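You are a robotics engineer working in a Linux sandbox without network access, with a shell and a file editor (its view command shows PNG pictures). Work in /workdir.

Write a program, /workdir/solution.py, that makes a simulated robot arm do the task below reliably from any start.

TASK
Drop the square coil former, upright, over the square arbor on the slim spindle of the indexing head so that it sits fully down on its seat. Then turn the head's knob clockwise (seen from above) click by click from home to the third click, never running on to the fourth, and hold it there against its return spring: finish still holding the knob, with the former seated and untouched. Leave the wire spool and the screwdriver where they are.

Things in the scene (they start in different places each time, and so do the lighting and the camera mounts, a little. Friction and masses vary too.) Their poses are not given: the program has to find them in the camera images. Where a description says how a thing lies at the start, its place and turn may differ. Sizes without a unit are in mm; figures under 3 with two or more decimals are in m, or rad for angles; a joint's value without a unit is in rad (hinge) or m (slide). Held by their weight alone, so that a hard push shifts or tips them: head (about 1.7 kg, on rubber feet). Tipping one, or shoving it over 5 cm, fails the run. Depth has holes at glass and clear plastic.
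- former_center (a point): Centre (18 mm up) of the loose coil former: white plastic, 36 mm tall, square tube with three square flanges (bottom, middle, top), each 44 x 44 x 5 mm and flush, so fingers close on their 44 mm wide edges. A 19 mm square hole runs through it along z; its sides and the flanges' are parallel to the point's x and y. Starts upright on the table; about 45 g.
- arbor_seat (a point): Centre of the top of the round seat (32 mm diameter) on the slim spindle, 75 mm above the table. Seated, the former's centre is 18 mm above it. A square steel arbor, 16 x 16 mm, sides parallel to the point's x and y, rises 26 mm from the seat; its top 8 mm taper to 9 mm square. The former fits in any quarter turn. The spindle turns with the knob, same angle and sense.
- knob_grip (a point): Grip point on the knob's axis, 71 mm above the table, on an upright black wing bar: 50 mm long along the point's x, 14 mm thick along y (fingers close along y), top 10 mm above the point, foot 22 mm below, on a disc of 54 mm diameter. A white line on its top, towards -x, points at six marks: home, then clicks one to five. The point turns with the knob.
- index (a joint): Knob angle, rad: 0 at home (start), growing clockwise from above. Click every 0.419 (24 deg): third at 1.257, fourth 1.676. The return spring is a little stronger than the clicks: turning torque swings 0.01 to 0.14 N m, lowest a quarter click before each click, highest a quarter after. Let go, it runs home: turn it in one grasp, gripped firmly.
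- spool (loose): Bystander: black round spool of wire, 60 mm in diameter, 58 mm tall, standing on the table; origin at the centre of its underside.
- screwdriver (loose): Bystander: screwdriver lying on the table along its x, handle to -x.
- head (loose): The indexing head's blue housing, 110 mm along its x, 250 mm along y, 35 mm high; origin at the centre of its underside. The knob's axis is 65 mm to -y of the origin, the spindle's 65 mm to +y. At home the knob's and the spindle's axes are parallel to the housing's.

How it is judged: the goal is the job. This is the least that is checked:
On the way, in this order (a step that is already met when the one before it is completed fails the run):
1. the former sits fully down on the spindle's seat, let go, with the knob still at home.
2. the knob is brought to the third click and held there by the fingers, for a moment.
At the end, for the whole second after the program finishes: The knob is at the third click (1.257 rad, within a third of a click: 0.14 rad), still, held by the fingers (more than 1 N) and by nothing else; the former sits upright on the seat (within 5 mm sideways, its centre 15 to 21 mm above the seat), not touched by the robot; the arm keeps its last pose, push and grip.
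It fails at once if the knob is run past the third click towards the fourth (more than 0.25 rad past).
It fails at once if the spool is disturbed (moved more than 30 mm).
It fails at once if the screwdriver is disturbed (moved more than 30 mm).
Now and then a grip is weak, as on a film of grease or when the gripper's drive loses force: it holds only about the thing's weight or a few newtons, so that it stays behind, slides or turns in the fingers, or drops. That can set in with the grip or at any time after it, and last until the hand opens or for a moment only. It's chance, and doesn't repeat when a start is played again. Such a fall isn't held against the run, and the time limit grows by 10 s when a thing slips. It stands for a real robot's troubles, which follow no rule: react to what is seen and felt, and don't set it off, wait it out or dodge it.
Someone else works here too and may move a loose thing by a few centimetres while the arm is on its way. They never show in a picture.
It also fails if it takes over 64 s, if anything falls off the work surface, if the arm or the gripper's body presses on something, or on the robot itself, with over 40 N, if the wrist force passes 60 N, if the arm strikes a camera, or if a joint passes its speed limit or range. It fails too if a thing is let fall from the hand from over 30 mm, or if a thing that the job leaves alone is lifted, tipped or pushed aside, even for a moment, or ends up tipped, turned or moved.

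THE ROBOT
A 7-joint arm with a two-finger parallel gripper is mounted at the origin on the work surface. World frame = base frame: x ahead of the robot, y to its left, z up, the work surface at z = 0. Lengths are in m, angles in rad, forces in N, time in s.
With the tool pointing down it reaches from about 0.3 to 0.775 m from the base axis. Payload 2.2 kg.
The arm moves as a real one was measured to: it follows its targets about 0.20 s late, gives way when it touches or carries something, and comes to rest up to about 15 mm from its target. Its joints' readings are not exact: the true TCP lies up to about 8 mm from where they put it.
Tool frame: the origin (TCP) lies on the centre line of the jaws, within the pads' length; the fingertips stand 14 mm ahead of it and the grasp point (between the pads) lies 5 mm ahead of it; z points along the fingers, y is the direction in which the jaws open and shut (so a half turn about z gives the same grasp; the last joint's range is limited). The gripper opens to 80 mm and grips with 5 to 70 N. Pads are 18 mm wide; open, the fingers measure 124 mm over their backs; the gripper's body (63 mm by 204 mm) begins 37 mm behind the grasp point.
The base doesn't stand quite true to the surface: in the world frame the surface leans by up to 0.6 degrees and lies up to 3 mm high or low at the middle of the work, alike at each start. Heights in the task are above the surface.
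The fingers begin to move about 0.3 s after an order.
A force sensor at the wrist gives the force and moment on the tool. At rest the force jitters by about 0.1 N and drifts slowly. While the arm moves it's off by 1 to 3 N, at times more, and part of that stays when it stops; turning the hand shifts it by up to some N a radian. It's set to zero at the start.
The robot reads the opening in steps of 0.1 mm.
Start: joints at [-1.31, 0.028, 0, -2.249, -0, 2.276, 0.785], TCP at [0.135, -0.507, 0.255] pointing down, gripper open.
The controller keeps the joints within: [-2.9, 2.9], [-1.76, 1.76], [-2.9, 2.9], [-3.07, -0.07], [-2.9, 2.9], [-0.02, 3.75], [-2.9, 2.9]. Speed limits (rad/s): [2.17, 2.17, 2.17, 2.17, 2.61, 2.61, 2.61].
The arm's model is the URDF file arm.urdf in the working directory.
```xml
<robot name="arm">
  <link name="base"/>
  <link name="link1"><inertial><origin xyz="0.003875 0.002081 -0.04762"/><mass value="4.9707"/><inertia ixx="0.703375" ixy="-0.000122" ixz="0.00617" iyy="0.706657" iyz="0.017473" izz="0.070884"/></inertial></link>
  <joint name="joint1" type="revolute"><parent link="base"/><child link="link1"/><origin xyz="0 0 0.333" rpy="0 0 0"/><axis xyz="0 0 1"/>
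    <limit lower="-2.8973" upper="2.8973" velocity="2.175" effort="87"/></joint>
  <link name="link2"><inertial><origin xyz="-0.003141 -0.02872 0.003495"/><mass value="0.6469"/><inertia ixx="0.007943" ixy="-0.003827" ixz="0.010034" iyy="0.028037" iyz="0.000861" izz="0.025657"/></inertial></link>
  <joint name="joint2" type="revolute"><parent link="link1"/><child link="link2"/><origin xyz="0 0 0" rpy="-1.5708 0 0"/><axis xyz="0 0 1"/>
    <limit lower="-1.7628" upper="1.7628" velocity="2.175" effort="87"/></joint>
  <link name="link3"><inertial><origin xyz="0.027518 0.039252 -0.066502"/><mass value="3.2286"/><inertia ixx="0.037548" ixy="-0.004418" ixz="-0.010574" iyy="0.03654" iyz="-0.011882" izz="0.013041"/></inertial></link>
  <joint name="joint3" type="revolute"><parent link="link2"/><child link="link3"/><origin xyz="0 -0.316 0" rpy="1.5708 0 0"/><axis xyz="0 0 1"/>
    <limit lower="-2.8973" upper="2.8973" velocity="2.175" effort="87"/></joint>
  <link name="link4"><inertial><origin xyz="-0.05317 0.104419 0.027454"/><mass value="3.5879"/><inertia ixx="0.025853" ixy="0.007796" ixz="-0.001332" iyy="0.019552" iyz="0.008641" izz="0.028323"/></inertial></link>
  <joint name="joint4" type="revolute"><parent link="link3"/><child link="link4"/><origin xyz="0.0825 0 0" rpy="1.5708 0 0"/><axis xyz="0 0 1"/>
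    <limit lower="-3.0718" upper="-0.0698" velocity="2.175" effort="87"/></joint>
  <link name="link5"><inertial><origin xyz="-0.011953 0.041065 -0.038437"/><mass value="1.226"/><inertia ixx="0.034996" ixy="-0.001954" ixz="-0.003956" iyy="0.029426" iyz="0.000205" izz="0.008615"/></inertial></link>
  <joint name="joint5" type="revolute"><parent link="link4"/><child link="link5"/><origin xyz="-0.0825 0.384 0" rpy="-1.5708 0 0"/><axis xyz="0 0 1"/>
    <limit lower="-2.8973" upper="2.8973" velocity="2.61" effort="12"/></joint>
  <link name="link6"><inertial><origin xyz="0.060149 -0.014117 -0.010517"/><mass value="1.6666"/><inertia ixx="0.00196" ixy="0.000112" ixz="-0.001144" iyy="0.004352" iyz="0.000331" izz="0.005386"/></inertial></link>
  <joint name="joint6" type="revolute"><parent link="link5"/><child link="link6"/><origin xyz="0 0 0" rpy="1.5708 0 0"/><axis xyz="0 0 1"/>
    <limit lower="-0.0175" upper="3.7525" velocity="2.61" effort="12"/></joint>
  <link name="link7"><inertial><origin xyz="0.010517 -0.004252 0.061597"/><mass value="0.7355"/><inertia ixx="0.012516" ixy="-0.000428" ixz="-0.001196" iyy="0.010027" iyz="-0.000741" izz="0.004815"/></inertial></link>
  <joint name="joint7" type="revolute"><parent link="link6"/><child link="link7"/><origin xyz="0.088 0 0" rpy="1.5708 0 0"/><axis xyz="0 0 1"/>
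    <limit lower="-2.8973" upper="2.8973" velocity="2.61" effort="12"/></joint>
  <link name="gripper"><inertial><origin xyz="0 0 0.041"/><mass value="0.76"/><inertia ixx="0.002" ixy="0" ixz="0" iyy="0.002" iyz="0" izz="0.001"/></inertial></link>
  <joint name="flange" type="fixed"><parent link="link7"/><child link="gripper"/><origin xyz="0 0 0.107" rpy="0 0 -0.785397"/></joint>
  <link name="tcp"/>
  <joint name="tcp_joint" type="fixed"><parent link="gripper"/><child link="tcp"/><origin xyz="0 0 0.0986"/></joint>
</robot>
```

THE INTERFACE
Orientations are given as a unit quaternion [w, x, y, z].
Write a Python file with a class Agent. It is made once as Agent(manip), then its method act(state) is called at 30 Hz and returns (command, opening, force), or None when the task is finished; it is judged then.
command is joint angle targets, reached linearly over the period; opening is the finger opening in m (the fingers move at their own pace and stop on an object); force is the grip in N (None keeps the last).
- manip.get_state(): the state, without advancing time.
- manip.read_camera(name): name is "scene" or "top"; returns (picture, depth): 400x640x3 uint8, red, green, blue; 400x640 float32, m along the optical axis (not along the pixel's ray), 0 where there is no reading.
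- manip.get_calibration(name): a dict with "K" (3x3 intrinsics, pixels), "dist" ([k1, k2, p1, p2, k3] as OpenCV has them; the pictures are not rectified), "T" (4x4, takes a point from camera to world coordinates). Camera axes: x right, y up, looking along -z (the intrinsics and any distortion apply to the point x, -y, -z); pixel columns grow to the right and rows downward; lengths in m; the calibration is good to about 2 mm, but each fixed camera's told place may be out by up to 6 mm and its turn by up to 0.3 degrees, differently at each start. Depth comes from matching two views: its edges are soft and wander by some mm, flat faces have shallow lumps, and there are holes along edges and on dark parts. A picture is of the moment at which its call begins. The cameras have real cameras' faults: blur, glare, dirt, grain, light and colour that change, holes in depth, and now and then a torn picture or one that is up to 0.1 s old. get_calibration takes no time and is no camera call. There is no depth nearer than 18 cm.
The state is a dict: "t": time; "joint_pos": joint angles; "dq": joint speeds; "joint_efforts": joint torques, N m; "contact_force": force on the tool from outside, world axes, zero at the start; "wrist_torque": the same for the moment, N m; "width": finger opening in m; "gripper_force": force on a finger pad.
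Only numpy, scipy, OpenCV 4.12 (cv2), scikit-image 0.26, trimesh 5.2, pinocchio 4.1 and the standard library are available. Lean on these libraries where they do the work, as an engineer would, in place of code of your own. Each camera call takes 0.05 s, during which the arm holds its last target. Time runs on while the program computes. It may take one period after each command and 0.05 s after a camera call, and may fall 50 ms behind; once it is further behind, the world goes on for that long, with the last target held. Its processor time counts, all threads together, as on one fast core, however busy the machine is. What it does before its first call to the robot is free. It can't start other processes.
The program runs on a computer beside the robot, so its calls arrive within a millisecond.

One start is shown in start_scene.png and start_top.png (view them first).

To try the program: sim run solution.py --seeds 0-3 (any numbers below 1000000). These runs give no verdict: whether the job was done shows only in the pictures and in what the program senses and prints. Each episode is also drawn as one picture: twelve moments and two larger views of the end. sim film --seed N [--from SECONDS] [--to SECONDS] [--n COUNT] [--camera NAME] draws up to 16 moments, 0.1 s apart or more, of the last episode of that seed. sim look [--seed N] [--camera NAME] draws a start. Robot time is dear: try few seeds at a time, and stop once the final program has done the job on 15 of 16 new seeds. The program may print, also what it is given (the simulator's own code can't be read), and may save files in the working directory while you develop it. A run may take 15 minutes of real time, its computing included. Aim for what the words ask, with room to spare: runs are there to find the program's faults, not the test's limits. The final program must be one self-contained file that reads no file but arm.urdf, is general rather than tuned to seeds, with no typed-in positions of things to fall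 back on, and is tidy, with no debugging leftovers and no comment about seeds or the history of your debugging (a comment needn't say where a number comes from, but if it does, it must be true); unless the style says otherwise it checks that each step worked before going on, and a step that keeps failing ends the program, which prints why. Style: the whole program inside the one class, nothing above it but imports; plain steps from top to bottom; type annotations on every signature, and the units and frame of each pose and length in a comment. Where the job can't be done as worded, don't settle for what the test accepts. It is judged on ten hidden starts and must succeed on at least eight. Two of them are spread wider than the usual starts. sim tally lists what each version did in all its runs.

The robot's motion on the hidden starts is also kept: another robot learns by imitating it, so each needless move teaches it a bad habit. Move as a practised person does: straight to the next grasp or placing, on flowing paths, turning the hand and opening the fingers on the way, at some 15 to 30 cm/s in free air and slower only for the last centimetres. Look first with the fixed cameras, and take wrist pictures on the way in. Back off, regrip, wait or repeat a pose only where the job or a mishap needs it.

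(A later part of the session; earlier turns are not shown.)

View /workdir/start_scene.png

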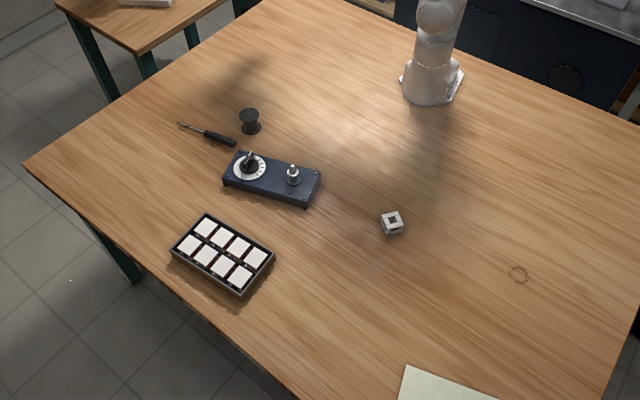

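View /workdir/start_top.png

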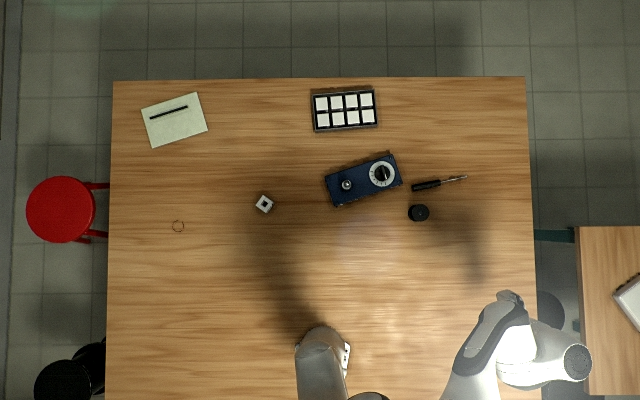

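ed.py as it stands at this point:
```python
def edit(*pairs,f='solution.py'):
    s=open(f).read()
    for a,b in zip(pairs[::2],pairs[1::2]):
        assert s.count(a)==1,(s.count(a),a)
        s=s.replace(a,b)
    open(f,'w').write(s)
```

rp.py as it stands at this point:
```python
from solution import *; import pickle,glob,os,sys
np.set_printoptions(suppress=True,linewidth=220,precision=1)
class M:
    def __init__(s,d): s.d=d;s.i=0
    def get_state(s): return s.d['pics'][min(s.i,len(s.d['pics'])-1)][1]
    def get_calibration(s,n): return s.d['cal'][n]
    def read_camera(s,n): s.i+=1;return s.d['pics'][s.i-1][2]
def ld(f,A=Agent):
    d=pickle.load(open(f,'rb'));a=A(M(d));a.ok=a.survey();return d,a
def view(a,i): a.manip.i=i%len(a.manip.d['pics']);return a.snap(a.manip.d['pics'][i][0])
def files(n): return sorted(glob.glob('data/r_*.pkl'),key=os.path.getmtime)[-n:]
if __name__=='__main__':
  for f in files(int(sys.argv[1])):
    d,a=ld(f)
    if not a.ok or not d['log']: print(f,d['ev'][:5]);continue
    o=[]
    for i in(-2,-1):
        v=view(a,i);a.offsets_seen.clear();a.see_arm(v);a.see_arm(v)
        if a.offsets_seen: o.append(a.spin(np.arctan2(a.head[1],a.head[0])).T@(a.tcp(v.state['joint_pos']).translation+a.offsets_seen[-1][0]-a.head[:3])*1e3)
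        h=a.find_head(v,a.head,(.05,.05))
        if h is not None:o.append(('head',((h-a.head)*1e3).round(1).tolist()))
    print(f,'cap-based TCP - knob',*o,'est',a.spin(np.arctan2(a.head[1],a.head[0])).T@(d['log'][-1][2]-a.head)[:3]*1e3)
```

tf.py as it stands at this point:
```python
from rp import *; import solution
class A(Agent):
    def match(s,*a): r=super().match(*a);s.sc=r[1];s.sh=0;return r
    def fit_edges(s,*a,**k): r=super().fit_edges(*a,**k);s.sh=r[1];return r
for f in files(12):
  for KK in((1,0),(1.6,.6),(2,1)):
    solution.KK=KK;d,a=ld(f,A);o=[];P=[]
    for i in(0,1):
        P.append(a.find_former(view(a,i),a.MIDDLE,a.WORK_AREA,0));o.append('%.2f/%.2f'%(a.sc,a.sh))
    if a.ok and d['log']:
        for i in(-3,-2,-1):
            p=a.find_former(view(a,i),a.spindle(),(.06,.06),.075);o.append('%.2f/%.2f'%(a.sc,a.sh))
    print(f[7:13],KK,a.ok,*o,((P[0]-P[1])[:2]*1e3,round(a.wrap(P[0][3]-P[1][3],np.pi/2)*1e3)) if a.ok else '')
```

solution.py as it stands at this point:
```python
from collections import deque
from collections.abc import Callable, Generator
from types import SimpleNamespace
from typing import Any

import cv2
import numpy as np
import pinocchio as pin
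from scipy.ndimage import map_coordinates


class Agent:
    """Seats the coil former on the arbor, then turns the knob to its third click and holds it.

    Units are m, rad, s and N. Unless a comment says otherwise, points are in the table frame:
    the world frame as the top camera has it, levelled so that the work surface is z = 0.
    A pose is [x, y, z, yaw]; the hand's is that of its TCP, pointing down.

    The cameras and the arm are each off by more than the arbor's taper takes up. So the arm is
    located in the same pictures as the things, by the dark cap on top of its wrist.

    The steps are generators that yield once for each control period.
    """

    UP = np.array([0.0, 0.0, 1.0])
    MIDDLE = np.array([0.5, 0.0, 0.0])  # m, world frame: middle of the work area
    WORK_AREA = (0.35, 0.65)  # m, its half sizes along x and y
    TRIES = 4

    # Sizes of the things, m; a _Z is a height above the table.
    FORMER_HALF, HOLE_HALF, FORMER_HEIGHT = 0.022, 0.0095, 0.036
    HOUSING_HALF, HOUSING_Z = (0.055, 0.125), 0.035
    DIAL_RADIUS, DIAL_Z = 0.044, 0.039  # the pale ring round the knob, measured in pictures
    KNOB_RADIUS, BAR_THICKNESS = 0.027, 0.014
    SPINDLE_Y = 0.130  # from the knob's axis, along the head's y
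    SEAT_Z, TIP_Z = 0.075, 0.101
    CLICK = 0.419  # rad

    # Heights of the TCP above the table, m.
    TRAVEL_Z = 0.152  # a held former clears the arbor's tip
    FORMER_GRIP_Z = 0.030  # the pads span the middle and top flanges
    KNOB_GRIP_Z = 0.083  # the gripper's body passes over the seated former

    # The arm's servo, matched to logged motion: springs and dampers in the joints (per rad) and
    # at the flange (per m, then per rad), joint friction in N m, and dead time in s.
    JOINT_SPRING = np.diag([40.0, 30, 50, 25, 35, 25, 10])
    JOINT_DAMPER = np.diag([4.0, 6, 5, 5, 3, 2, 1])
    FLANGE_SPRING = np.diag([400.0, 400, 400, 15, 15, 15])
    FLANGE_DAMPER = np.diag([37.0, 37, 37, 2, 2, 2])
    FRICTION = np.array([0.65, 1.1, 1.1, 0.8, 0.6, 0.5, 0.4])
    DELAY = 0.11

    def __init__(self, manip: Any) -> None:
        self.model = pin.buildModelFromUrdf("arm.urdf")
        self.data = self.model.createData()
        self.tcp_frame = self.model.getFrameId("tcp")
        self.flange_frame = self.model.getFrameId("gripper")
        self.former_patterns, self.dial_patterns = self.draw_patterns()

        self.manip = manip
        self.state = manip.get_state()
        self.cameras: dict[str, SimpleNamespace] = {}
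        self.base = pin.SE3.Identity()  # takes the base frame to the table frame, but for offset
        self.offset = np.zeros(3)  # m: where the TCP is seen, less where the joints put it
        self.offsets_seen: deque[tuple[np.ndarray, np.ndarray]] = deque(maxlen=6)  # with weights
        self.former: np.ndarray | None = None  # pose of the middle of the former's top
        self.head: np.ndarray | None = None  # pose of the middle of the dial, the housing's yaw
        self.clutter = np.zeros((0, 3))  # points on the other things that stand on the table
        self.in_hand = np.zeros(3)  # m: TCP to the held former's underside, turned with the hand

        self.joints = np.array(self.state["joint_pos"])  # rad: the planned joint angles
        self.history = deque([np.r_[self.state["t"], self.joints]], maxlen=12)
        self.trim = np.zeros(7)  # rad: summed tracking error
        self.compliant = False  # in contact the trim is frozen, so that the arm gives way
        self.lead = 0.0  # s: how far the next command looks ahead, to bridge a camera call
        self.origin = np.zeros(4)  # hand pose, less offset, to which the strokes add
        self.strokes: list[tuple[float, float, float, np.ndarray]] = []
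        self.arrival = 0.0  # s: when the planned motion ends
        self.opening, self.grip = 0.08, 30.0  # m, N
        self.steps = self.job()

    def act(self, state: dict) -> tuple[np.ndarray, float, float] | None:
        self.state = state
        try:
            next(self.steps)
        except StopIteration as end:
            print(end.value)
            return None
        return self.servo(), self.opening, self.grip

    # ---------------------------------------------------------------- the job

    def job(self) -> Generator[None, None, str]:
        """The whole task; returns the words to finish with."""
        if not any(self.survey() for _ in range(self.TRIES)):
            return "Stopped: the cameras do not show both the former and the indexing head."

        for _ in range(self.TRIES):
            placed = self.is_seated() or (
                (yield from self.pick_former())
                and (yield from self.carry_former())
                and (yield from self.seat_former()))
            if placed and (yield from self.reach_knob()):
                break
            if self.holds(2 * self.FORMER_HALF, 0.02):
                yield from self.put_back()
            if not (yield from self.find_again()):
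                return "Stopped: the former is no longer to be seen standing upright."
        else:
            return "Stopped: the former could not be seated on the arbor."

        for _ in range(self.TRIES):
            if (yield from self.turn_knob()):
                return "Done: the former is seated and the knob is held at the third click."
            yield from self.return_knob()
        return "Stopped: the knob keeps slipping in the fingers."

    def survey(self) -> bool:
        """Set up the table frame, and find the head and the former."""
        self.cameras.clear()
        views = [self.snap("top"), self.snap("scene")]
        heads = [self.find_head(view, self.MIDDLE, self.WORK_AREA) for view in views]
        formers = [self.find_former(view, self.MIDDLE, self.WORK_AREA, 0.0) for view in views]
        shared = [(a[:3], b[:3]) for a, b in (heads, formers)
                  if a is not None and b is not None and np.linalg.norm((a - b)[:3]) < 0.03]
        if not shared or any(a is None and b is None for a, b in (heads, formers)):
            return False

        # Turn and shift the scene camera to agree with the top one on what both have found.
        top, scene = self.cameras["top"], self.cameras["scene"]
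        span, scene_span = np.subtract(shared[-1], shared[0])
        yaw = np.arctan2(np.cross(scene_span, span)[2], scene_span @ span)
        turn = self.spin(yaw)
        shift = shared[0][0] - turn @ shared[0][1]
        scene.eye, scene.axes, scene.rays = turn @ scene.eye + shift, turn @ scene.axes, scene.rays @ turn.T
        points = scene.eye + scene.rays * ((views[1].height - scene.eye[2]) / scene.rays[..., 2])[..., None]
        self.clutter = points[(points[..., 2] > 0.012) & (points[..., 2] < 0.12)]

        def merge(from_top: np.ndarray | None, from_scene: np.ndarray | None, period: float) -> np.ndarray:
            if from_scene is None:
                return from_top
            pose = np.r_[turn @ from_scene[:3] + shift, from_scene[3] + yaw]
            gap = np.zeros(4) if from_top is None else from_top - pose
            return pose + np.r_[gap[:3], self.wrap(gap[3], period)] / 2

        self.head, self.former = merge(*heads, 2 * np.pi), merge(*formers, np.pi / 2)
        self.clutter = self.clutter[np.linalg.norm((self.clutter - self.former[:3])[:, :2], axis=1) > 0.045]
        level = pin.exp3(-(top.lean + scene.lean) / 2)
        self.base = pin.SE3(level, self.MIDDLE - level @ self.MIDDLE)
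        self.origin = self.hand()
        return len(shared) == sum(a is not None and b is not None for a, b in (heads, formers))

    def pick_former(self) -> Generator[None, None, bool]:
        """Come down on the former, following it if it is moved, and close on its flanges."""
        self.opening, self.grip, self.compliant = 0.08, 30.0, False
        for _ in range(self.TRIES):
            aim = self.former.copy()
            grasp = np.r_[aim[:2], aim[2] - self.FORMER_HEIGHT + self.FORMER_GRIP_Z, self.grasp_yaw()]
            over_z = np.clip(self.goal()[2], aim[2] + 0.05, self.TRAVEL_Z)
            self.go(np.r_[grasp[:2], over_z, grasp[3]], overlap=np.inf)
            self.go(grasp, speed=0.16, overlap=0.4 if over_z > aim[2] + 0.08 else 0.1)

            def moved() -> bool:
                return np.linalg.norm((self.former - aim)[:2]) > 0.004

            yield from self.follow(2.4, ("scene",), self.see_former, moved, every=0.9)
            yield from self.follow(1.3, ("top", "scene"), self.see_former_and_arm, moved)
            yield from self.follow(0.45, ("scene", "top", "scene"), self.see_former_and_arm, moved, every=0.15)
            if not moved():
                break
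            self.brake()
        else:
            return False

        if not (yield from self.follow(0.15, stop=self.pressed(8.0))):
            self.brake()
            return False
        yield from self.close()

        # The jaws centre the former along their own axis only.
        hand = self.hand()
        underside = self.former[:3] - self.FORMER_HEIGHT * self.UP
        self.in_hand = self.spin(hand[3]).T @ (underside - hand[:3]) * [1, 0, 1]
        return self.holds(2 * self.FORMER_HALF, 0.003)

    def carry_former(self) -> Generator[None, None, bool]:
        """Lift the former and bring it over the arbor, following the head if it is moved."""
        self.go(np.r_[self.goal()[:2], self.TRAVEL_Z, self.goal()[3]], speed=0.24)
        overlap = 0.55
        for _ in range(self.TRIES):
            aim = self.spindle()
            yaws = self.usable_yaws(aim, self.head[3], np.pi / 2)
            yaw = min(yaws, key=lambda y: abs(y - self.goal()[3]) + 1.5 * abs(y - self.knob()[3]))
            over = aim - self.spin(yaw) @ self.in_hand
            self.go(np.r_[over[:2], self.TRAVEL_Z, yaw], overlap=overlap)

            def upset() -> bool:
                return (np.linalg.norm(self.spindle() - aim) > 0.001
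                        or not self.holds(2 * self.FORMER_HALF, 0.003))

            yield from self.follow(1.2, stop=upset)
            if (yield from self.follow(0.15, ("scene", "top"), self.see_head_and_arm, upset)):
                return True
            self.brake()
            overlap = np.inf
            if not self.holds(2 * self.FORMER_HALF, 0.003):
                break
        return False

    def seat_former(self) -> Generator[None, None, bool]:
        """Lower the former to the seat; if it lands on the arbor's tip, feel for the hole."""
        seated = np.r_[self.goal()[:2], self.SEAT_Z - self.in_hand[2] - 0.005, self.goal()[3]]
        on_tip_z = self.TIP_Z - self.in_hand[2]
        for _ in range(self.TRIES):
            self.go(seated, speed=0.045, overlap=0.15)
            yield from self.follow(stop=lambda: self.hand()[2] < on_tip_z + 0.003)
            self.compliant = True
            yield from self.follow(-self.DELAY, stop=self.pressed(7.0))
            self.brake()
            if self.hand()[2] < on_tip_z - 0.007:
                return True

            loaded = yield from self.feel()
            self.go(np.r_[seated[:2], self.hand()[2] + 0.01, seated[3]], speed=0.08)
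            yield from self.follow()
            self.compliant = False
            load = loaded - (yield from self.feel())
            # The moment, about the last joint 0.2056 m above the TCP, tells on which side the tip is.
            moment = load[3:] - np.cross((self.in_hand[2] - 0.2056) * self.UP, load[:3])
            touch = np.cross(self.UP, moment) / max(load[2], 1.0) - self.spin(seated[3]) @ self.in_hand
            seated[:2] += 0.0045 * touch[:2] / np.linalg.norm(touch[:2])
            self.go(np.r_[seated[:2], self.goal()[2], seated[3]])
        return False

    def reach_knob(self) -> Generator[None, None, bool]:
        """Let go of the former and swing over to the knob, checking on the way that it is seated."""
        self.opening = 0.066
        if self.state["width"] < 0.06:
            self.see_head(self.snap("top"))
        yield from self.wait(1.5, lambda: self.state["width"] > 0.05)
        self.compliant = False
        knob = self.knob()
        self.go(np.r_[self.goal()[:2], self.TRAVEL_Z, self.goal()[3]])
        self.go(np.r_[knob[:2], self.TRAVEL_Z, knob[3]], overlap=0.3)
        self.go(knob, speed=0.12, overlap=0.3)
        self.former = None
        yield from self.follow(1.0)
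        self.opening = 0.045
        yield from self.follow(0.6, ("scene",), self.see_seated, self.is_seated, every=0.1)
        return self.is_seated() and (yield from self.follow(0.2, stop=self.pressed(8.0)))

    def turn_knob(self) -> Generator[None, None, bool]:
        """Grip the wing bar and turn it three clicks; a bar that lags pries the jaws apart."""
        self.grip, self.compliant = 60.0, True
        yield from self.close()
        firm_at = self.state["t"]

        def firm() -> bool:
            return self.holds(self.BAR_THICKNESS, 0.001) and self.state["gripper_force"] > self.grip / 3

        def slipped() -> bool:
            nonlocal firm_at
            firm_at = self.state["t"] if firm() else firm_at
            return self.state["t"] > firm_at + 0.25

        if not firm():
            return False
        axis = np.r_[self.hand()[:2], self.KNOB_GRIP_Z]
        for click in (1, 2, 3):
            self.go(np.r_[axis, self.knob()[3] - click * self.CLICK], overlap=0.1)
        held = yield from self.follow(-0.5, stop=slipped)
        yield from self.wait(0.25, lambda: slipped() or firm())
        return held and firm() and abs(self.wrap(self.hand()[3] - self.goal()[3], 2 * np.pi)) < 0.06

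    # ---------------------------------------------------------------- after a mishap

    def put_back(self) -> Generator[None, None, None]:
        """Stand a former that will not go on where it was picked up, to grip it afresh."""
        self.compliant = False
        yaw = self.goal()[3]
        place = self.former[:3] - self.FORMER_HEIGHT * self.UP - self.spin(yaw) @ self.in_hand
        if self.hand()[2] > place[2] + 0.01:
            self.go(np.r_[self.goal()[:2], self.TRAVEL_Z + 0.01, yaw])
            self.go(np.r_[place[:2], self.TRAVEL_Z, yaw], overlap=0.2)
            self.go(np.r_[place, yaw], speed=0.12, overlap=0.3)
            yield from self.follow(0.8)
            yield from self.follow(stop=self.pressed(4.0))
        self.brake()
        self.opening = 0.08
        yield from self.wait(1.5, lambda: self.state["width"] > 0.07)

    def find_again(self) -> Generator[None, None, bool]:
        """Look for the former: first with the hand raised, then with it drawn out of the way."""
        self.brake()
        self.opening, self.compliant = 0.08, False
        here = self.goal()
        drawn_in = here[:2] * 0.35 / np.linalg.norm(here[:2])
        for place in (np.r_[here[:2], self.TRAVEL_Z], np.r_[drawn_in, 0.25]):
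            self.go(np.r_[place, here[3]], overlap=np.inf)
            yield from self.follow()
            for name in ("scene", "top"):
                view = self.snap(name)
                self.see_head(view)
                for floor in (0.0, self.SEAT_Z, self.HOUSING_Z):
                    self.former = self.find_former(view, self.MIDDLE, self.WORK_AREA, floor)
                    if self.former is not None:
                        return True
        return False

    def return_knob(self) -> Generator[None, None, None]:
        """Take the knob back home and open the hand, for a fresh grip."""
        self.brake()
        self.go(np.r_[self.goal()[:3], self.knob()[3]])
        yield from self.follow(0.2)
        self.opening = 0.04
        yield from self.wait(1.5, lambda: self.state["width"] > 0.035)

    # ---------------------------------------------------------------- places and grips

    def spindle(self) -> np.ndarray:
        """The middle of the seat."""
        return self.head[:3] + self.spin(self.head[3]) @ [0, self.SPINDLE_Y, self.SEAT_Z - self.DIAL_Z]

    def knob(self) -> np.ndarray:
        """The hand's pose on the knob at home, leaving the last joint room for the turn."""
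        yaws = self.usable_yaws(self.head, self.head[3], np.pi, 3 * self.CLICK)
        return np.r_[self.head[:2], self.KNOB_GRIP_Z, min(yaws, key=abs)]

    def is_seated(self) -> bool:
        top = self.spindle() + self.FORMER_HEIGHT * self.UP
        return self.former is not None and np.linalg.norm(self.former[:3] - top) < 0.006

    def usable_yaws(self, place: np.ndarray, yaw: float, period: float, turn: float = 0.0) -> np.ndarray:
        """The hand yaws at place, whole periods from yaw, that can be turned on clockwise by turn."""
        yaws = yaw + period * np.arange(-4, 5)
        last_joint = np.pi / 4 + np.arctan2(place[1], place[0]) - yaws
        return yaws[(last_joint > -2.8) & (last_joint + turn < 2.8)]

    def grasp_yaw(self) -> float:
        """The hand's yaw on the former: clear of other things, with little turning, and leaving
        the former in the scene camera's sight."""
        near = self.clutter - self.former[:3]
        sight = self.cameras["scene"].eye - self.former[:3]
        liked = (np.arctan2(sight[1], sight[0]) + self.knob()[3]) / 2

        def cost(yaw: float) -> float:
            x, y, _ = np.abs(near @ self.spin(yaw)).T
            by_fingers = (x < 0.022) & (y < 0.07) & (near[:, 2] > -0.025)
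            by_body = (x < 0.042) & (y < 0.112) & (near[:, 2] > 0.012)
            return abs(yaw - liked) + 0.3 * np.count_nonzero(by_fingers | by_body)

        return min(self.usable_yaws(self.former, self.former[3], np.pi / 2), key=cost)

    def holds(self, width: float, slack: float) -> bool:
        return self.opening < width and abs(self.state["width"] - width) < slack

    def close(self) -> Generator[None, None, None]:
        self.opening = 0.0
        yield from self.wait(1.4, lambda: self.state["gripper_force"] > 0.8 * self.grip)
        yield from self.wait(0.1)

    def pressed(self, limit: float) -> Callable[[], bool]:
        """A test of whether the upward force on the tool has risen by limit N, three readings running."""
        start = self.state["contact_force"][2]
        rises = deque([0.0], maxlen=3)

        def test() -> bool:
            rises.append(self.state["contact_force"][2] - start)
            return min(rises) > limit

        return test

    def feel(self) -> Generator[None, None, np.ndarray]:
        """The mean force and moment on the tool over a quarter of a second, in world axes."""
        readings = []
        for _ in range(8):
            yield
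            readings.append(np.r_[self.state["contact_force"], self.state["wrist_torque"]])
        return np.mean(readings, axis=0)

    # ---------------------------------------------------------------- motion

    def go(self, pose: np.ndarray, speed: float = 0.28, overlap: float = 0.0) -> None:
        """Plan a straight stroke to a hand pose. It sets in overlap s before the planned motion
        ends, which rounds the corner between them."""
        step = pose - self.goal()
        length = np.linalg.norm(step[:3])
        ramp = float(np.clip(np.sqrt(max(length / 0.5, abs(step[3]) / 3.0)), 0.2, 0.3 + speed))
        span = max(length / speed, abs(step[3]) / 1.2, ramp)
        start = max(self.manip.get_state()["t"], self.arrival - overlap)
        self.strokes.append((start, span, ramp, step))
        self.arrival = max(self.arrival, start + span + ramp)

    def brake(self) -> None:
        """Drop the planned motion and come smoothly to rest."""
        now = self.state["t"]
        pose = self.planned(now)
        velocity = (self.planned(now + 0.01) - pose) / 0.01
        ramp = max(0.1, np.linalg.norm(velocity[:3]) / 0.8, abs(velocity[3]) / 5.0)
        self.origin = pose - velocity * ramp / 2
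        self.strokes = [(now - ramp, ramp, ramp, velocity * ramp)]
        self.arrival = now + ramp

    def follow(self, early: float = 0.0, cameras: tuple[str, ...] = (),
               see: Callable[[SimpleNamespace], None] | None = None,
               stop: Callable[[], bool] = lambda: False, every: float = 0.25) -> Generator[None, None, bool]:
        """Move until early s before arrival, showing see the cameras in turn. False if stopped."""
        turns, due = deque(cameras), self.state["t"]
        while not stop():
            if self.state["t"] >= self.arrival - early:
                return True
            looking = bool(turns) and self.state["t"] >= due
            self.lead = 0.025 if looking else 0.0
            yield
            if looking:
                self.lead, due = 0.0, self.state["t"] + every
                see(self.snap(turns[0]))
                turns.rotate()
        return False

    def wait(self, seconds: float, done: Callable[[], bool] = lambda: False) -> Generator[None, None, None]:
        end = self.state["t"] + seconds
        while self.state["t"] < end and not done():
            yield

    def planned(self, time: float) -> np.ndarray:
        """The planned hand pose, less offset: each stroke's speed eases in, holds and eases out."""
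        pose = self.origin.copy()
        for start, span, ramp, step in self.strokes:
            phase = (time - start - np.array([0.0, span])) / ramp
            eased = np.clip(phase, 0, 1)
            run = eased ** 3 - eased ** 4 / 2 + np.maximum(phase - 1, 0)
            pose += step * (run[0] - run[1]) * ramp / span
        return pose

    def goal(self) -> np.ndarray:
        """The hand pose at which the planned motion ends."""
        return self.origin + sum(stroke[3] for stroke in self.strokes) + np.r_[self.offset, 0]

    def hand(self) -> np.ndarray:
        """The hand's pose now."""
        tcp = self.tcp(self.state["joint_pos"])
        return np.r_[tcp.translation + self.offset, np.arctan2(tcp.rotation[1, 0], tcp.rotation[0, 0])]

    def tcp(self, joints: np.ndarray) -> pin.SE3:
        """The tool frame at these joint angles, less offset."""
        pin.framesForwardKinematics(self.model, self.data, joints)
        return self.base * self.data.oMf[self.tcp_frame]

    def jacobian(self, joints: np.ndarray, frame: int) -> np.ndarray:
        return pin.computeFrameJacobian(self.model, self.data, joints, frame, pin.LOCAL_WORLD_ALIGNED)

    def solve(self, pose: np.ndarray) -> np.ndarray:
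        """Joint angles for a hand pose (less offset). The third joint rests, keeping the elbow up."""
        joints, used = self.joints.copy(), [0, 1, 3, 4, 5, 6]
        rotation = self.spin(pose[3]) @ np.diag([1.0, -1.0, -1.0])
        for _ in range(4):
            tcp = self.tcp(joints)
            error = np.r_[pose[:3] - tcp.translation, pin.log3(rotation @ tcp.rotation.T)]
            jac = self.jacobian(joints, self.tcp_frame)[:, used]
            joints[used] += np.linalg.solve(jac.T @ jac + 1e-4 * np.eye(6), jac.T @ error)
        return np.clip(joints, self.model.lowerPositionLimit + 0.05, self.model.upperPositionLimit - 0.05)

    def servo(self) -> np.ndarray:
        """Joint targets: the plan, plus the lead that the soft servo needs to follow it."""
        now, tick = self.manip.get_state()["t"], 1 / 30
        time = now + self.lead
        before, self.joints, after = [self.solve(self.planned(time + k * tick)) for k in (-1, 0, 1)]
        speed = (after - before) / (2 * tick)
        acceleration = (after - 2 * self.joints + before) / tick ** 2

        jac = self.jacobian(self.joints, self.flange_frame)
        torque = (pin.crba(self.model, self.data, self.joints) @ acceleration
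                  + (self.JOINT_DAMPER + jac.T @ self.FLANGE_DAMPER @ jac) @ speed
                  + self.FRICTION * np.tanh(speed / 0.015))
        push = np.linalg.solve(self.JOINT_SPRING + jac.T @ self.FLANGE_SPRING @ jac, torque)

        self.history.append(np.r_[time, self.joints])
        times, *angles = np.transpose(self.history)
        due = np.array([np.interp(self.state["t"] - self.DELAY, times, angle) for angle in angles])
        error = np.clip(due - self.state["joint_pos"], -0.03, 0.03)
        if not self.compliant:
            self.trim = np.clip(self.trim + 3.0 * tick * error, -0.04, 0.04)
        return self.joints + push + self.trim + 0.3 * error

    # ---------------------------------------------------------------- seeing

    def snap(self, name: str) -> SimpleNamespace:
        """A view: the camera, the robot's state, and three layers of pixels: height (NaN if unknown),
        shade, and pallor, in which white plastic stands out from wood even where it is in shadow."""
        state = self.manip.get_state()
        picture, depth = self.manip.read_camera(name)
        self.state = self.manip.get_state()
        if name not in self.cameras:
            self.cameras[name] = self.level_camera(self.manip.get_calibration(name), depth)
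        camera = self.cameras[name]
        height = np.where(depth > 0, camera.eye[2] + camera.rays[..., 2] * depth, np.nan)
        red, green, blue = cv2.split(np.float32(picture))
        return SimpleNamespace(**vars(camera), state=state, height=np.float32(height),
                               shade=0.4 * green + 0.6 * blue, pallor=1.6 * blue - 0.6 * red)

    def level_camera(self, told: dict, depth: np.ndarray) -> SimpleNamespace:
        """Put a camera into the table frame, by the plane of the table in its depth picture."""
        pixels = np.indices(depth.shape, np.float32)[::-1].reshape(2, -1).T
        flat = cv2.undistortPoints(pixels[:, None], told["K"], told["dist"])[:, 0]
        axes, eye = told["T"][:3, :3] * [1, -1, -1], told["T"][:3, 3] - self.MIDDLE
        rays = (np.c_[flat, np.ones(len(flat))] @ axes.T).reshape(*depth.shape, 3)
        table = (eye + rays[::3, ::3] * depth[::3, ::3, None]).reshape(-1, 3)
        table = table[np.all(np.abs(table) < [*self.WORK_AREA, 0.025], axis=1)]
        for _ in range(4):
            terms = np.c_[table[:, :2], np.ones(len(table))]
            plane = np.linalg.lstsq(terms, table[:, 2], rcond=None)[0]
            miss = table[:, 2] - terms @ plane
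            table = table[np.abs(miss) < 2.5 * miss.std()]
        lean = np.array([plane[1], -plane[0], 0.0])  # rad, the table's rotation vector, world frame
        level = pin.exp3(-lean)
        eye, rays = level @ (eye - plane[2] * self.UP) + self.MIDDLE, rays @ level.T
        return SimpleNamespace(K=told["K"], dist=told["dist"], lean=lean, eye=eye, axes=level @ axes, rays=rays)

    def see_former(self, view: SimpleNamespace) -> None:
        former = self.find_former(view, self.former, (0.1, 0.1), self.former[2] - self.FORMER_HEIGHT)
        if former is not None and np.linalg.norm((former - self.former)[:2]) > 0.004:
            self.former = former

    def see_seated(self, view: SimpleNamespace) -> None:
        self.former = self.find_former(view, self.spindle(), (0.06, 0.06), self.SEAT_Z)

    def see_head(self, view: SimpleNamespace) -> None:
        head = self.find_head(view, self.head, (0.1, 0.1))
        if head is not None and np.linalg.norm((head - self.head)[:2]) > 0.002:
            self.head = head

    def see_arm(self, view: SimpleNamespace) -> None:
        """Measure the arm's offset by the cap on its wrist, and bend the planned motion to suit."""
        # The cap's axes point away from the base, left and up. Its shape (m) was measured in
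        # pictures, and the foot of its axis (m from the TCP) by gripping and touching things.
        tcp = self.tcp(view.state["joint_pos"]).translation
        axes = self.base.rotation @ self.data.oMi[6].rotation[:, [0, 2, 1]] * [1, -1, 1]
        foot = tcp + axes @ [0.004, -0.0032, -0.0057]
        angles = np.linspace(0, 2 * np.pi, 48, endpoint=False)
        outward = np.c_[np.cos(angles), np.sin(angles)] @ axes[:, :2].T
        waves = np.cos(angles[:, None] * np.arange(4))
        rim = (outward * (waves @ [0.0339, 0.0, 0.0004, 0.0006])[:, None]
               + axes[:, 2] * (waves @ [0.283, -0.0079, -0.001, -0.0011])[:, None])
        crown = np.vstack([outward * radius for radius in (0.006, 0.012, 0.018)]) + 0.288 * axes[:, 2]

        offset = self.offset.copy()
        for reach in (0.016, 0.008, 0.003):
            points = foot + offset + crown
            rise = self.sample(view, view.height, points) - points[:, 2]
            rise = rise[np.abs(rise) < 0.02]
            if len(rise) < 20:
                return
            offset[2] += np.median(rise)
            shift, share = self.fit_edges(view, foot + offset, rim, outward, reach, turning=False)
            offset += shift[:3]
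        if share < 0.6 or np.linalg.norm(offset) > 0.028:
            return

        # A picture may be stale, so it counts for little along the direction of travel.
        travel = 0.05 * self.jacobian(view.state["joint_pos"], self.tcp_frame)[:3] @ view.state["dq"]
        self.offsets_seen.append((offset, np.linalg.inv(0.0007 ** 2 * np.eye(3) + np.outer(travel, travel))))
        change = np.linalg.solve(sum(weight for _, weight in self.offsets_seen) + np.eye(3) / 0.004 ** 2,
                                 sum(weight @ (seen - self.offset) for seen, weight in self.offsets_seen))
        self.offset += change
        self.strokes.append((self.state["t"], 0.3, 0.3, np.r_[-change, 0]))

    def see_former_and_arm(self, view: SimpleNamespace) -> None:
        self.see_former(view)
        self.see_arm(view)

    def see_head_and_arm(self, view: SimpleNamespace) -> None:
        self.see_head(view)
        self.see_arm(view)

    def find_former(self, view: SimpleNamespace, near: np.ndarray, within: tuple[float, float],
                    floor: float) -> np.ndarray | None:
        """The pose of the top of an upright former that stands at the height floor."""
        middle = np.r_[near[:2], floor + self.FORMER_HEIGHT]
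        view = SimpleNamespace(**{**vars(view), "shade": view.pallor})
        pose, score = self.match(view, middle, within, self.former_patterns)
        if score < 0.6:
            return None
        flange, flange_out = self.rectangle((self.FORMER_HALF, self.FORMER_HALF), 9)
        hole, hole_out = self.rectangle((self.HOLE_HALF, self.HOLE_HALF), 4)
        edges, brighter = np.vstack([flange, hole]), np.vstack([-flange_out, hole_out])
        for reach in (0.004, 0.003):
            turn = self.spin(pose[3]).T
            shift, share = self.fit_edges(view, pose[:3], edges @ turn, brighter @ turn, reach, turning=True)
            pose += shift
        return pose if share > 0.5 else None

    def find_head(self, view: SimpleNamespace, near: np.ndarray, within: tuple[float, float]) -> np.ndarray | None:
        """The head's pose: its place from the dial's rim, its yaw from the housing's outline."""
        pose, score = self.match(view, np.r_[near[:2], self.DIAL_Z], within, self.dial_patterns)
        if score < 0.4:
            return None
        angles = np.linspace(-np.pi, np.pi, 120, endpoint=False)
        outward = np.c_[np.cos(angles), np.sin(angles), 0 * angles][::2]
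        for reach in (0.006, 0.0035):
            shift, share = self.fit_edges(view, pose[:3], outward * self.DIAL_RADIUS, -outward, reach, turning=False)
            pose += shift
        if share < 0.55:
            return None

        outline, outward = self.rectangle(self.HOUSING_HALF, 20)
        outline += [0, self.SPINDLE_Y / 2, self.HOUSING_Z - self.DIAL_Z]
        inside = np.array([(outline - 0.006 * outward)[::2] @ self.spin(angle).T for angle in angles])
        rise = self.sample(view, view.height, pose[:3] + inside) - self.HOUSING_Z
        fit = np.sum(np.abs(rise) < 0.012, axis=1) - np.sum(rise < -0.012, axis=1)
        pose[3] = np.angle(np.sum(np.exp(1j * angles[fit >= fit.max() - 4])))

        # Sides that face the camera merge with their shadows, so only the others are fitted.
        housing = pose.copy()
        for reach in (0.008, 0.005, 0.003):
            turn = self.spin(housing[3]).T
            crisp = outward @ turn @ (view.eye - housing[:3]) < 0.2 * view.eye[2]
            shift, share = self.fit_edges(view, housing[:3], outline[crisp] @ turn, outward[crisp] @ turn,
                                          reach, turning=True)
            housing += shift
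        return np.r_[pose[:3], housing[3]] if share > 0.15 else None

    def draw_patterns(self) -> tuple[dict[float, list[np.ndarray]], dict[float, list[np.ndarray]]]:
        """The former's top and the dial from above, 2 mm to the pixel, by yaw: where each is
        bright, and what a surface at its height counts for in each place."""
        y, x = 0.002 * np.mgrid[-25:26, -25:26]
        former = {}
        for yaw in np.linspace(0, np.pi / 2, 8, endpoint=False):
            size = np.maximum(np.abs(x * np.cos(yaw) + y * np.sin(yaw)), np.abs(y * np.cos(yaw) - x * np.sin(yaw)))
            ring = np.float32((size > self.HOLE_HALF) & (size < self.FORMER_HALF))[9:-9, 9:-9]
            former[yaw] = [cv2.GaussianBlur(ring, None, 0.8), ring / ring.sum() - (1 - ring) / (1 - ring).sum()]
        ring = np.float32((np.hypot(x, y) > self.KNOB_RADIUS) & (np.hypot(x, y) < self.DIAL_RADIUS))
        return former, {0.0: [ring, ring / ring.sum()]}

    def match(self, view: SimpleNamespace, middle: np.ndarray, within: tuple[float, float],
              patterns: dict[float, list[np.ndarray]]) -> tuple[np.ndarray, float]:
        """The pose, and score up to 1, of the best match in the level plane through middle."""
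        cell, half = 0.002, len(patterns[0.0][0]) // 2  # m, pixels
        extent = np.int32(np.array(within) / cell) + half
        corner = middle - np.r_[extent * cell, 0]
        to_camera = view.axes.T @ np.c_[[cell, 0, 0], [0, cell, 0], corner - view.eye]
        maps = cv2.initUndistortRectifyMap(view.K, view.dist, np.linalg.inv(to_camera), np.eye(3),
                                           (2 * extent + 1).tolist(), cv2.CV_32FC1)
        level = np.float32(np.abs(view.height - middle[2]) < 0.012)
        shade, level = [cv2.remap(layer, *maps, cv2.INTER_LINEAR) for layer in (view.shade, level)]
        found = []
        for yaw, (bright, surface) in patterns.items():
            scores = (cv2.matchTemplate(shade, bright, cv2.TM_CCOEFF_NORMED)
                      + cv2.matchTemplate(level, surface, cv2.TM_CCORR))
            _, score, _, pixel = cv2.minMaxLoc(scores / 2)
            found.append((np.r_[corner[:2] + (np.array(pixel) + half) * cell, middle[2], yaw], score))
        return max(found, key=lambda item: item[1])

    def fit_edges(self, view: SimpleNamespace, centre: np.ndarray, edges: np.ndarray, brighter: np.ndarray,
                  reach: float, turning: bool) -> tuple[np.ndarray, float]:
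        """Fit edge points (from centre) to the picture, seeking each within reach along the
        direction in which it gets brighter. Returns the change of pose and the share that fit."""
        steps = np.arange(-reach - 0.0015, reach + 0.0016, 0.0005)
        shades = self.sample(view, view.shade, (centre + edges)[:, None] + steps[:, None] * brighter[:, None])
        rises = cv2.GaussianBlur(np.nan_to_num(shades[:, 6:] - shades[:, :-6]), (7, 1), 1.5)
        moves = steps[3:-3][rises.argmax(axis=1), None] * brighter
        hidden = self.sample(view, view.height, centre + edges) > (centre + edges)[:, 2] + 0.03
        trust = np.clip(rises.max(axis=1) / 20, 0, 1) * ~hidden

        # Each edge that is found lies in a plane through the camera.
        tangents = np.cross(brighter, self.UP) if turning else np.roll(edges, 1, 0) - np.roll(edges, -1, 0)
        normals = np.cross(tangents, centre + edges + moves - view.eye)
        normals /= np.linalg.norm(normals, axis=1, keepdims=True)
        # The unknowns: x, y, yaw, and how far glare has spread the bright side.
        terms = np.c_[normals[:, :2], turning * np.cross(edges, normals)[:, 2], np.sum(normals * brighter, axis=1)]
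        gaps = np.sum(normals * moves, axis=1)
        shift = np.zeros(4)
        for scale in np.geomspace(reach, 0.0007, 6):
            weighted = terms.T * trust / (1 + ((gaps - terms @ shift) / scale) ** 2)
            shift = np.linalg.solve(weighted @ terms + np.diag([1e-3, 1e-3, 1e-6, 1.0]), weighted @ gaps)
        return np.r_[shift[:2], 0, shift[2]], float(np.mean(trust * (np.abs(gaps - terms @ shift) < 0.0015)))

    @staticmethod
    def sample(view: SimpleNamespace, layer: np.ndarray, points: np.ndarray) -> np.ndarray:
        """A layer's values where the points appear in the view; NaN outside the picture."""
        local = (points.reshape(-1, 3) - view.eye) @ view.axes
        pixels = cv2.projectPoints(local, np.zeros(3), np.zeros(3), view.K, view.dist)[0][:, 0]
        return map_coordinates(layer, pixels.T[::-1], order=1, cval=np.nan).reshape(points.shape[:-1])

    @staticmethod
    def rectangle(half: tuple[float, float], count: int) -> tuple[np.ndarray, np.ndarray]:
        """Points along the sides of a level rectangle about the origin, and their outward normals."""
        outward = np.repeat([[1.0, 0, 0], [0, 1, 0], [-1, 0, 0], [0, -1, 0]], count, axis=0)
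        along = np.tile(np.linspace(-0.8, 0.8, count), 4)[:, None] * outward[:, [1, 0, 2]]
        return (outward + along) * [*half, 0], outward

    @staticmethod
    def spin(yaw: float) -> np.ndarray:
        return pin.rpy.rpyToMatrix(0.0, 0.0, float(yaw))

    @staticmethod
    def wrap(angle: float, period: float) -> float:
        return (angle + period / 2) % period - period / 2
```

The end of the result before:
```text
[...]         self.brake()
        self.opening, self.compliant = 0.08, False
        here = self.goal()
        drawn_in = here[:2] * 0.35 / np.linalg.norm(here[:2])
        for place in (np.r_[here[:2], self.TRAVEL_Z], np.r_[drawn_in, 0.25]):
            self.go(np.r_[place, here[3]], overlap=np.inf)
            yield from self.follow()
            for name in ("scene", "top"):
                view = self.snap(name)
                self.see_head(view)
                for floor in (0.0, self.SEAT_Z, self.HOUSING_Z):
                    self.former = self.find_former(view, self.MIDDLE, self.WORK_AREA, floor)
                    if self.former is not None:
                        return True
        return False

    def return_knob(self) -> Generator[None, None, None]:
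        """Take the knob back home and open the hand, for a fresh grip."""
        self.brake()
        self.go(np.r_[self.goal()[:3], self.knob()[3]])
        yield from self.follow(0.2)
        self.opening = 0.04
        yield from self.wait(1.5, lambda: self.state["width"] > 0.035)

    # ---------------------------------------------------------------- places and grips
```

```bash
cd /workdir; python - <<'E'
from ed import edit
s=open('solution.py').read()
def between(a,b): return s[s.index(a):s.index(b)]
edit('''            if self.holds(2 * self.FORMER_HALF, 0.02):
''','''            if self.holds_former():
''',
'''        return self.holds(2 * self.FORMER_HALF, 0.003)
''','''        return self.holds_former()
''',
'''                return (np.linalg.norm(self.spindle() - aim) > 0.001
                        or not self.holds(2 * self.FORMER_HALF, 0.003))
''','''                return np.linalg.norm(self.spindle() - aim) > 0.001 or not self.holds_former()
''',
'''if not self.holds(2 * self.FORMER_HALF, 0.003):''','''if not self.holds_former():''',
'''            yield from self.follow(stop=lambda: self.hand()[2] < on_tip_z + 0.003)
            self.compliant = True
            yield from self.follow(-self.DELAY, stop=self.pressed(7.0))
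            self.brake()
''','''            blocked = self.pressed(6.0)

            def stop() -> bool:
                self.compliant = self.compliant or self.hand()[2] < on_tip_z + 0.003
                return blocked() or not self.holds_former()

            yield from self.follow(-self.DELAY, stop=stop)
            self.brake()
            if not self.holds_former():
                return False
''',
'''            loaded = yield from self.feel()
''','''            self.compliant = True
            loaded = yield from self.feel()
''',
between('    def turn_knob(','    # ---------------------------------------------------------------- after a mishap'),'''    def turn_knob(self) -> Generator[None, None, bool]:
        """Grip the wing bar and turn it three clicks, easing off at each. False if the grip gives."""
        self.grip, self.compliant = 60.0, True
        self.opening = 0.0
        yield from self.follow()
        unloaded = yield from self.feel()
        yield from self.close()
        if not self.holds_knob():
            return False

        axis = self.goal()[:3]
        for click in (1, 2, 3):
            self.go(np.r_[axis, self.knob()[3] - click * self.CLICK], overlap=0.1)
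        firm_at = self.state["t"]
        while self.state["t"] < self.arrival + 0.5 or not self.holds_knob():
            if self.holds_knob():
                firm_at = self.state["t"]
            elif self.state["t"] > firm_at + 0.25:
                return False
            # Give way to side load, so that the hand turns about the knob's own axis.
            moment = self.state["wrist_torque"] - unloaded[3:]
            side_force = np.cross(self.UP, moment)[:2] / self.WRIST_Z
            self.origin[:2] += 5e-5 * np.clip(side_force, -5, 5)  # m per N in each period
            yield
        return abs(self.wrap(self.hand()[3] - self.goal()[3], 2 * np.pi)) < 0.06

''',
between('        if self.hand()[2] > place[2] + 0.01:','''        self.brake()
        self.opening = 0.08
'''),'''        self.go(np.r_[self.goal()[:2], self.TRAVEL_Z + 0.01, yaw])
        self.go(np.r_[place[:2], self.TRAVEL_Z, yaw], overlap=0.2)
        self.go(np.r_[place + 0.03 * self.UP, yaw], speed=0.16, overlap=0.3)
        self.go(np.r_[place, yaw], speed=0.045, overlap=0.3)
        yield from self.follow(1.0)
        yield from self.follow(stop=self.pressed(4.0))
''',
between('    def holds(','    def close('),'''    def holds_former(self) -> bool:
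        return self.opening == 0.0 and abs(self.state["width"] - 2 * self.FORMER_HALF) < 0.003

    def holds_knob(self) -> bool:
        """Whether the bar is gripped flat and firmly; one that lags pries the jaws apart."""
        return abs(self.state["width"] - self.BAR_THICKNESS) < 0.001 and self.state["gripper_force"] > self.grip / 3

''',
'''            # The moment, about the last joint 0.2056 m above the TCP, tells on which side the tip is.
''','''            # The moment, less the side force's part in it, tells on which side the tip is.
''','(self.in_hand[2] - 0.2056)','(self.in_hand[2] - self.WRIST_Z)',
'''    DELAY = 0.11
''','''    DELAY = 0.11
    WRIST_Z = 0.2056  # m above the TCP: the last joint, about which moments are taken to be read
''',
'''        return pose if share > 0.5 else None
''','''        # The hole tells the former from plain white squares of its size.
        inner, outer = [np.median(self.sample(view, view.shade, pose[:3] + size * hole @ turn)) for size in (0.65, 1.65)]
        self.ratio = inner / outer
        return pose if share > 0.5 and inner < 0.85 * outer else None
''')
E
cat > tf.py <<'E'
from rp import *
class A(Agent):
    def match(s,*a): r=super().match(*a);s.sc=r[1];s.sh=0;s.ratio=9;return r
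    def fit_edges(s,*a,**k): r=super().fit_edges(*a,**k);s.sh=r[1];return r
for f in files(30):
    d,a=ld(f,A);o=[];g=lambda:o.append('%.2f/%.2f/%.2f'%(a.sc,a.sh,a.ratio))
    for i in(0,1): a.find_former(view(a,i),a.MIDDLE,a.WORK_AREA,0);g()
    o.append('tray')
    for i in(0,1): a.find_former(view(a,i),np.array([.85,0]),(.08,.1),0);g()
    o.append('seated')
    for i in(-3,-2,-1): a.find_former(view(a,i),a.spindle(),(.06,.06),.075);g()
    o.append('empty');a.find_former(view(a,1),a.spindle(),(.06,.06),.075);g()
    print(f[7:13],*o)
E
python tf.py
```

```text
394741 0.83/0.96/0.12 0.85/1.00/0.25 tray 0.75/0.67/0.95 0.73/0.56/0.99 seated 0.79/0.96/0.31 0.81/1.00/0.22 0.23/0.00/9.00 empty 0.24/0.00/9.00
406142 0.86/0.98/0.00 0.84/1.00/0.32 tray 0.71/0.42/0.92 0.67/0.70/0.99 seated 0.74/0.92/0.46 0.74/0.90/0.41 0.68/0.62/0.03 empty 0.22/0.00/9.00
419166 0.87/1.00/-0.06 0.86/1.00/0.44 tray 0.73/0.44/0.98 0.70/0.65/0.99 seated 0.73/0.92/0.50 0.77/0.98/0.53 0.28/0.00/9.00 empty 0.21/0.00/9.00
412360 0.87/0.98/0.28 0.85/1.00/0.27 tray 0.74/0.52/0.95 0.73/0.68/0.99 seated 0.74/1.00/0.40 0.74/0.94/0.34 0.82/0.98/0.10 empty 0.23/0.00/9.00
404743 0.84/1.00/0.36 0.87/1.00/0.25 tray 0.72/0.53/1.00 0.69/0.54/1.00 seated 0.77/1.00/0.48 0.81/0.98/0.34 0.78/0.75/0.25 empty 0.22/0.00/9.00
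431895 0.86/0.98/0.05 0.83/1.00/0.21 tray 0.65/0.44/0.95 0.64/0.62/0.99 seated 0.76/0.96/0.39 0.76/0.98/0.31 0.52/0.00/9.00 empty 0.22/0.00/9.00
395779 0.85/0.88/0.14 0.86/1.00/0.30 tray 0.66/0.47/0.94 0.66/0.60/1.00 seated 0.77/0.96/0.38 0.80/0.98/0.33 0.86/0.94/0.00 empty 0.22/0.00/9.00
391623 0.88/0.98/-0.01 0.85/1.00/0.54 tray 0.68/0.47/0.95 0.70/0.60/0.98 seated 0.74/1.00/0.44 0.74/0.94/0.38 0.80/0.98/0.01 empty 0.22/0.00/9.00
431492 0.88/1.00/0.06 0.87/1.00/0.28 tray 0.73/0.56/0.95 0.76/0.56/1.00 seated 0.76/0.98/0.35 0.78/0.96/0.31 0.83/0.83/0.04 empty 0.24/0.00/9.00
401646 0.85/0.87/0.26 0.83/0.98/0.27 tray 0.69/0.46/1.00 0.72/0.64/0.99 seated 0.78/1.00/0.35 0.73/0.96/0.37 0.69/0.77/0.57 empty 0.21/0.00/9.00
405082 0.85/0.79/0.23 0.88/1.00/0.26 tray 0.66/0.38/1.00 0.67/0.66/0.98 seated 0.75/0.98/0.41 0.76/0.88/0.25 0.27/0.00/9.00 empty 0.24/0.00/9.00
426716 0.88/1.00/0.00 0.83/1.00/0.28 tray 0.74/0.62/0.94 0.75/0.68/0.98 seated 0.60/0.91/0.38 0.59/0.00/9.00 0.26/0.00/9.00 empty 0.24/0.00/9.00
428992 0.87/1.00/0.16 0.86/1.00/0.27 tray 0.69/0.51/0.95 0.69/0.66/0.99 seated 0.76/0.98/0.51 0.78/0.96/0.37 0.83/0.98/0.04 empty 0.24/0.00/9.00
414366 0.87/0.90/0.12 0.87/1.00/0.29 tray 0.73/0.68/0.90 0.75/0.60/1.00 seated 0.24/0.00/9.00 0.24/0.00/9.00 0.19/0.00/9.00 empty 0.25/0.00/9.00
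425909 0.87/0.98/0.09 0.81/1.00/0.37 tray 0.73/0.40/0.95 0.70/0.65/1.01 seated 0.74/0.98/0.50 0.75/0.90/0.35 0.27/0.00/9.00 empty 0.22/0.00/9.00
402131 0.88/0.87/0.07 0.85/0.88/0.28 tray 0.72/0.69/0.94 0.72/0.64/0.98 seated 0.75/1.00/0.36 0.76/0.90/0.31 0.85/0.98/0.04 empty 0.21/0.00/9.00
405639 0.88/0.88/0.07 0.81/0.94/0.32 tray 0.70/0.61/0.92 0.76/0.62/0.98 seated 0.72/0.87/0.53 0.73/0.88/0.54 0.81/0.96/-0.01 empty 0.23/0.00/9.00
432806 0.85/1.00/0.10 0.83/1.00/0.31 tray 0.75/0.54/0.96 0.78/0.66/0.99 seated 0.75/0.98/0.48 0.77/1.00/0.46 0.40/0.00/9.00 empty 0.23/0.00/9.00
```

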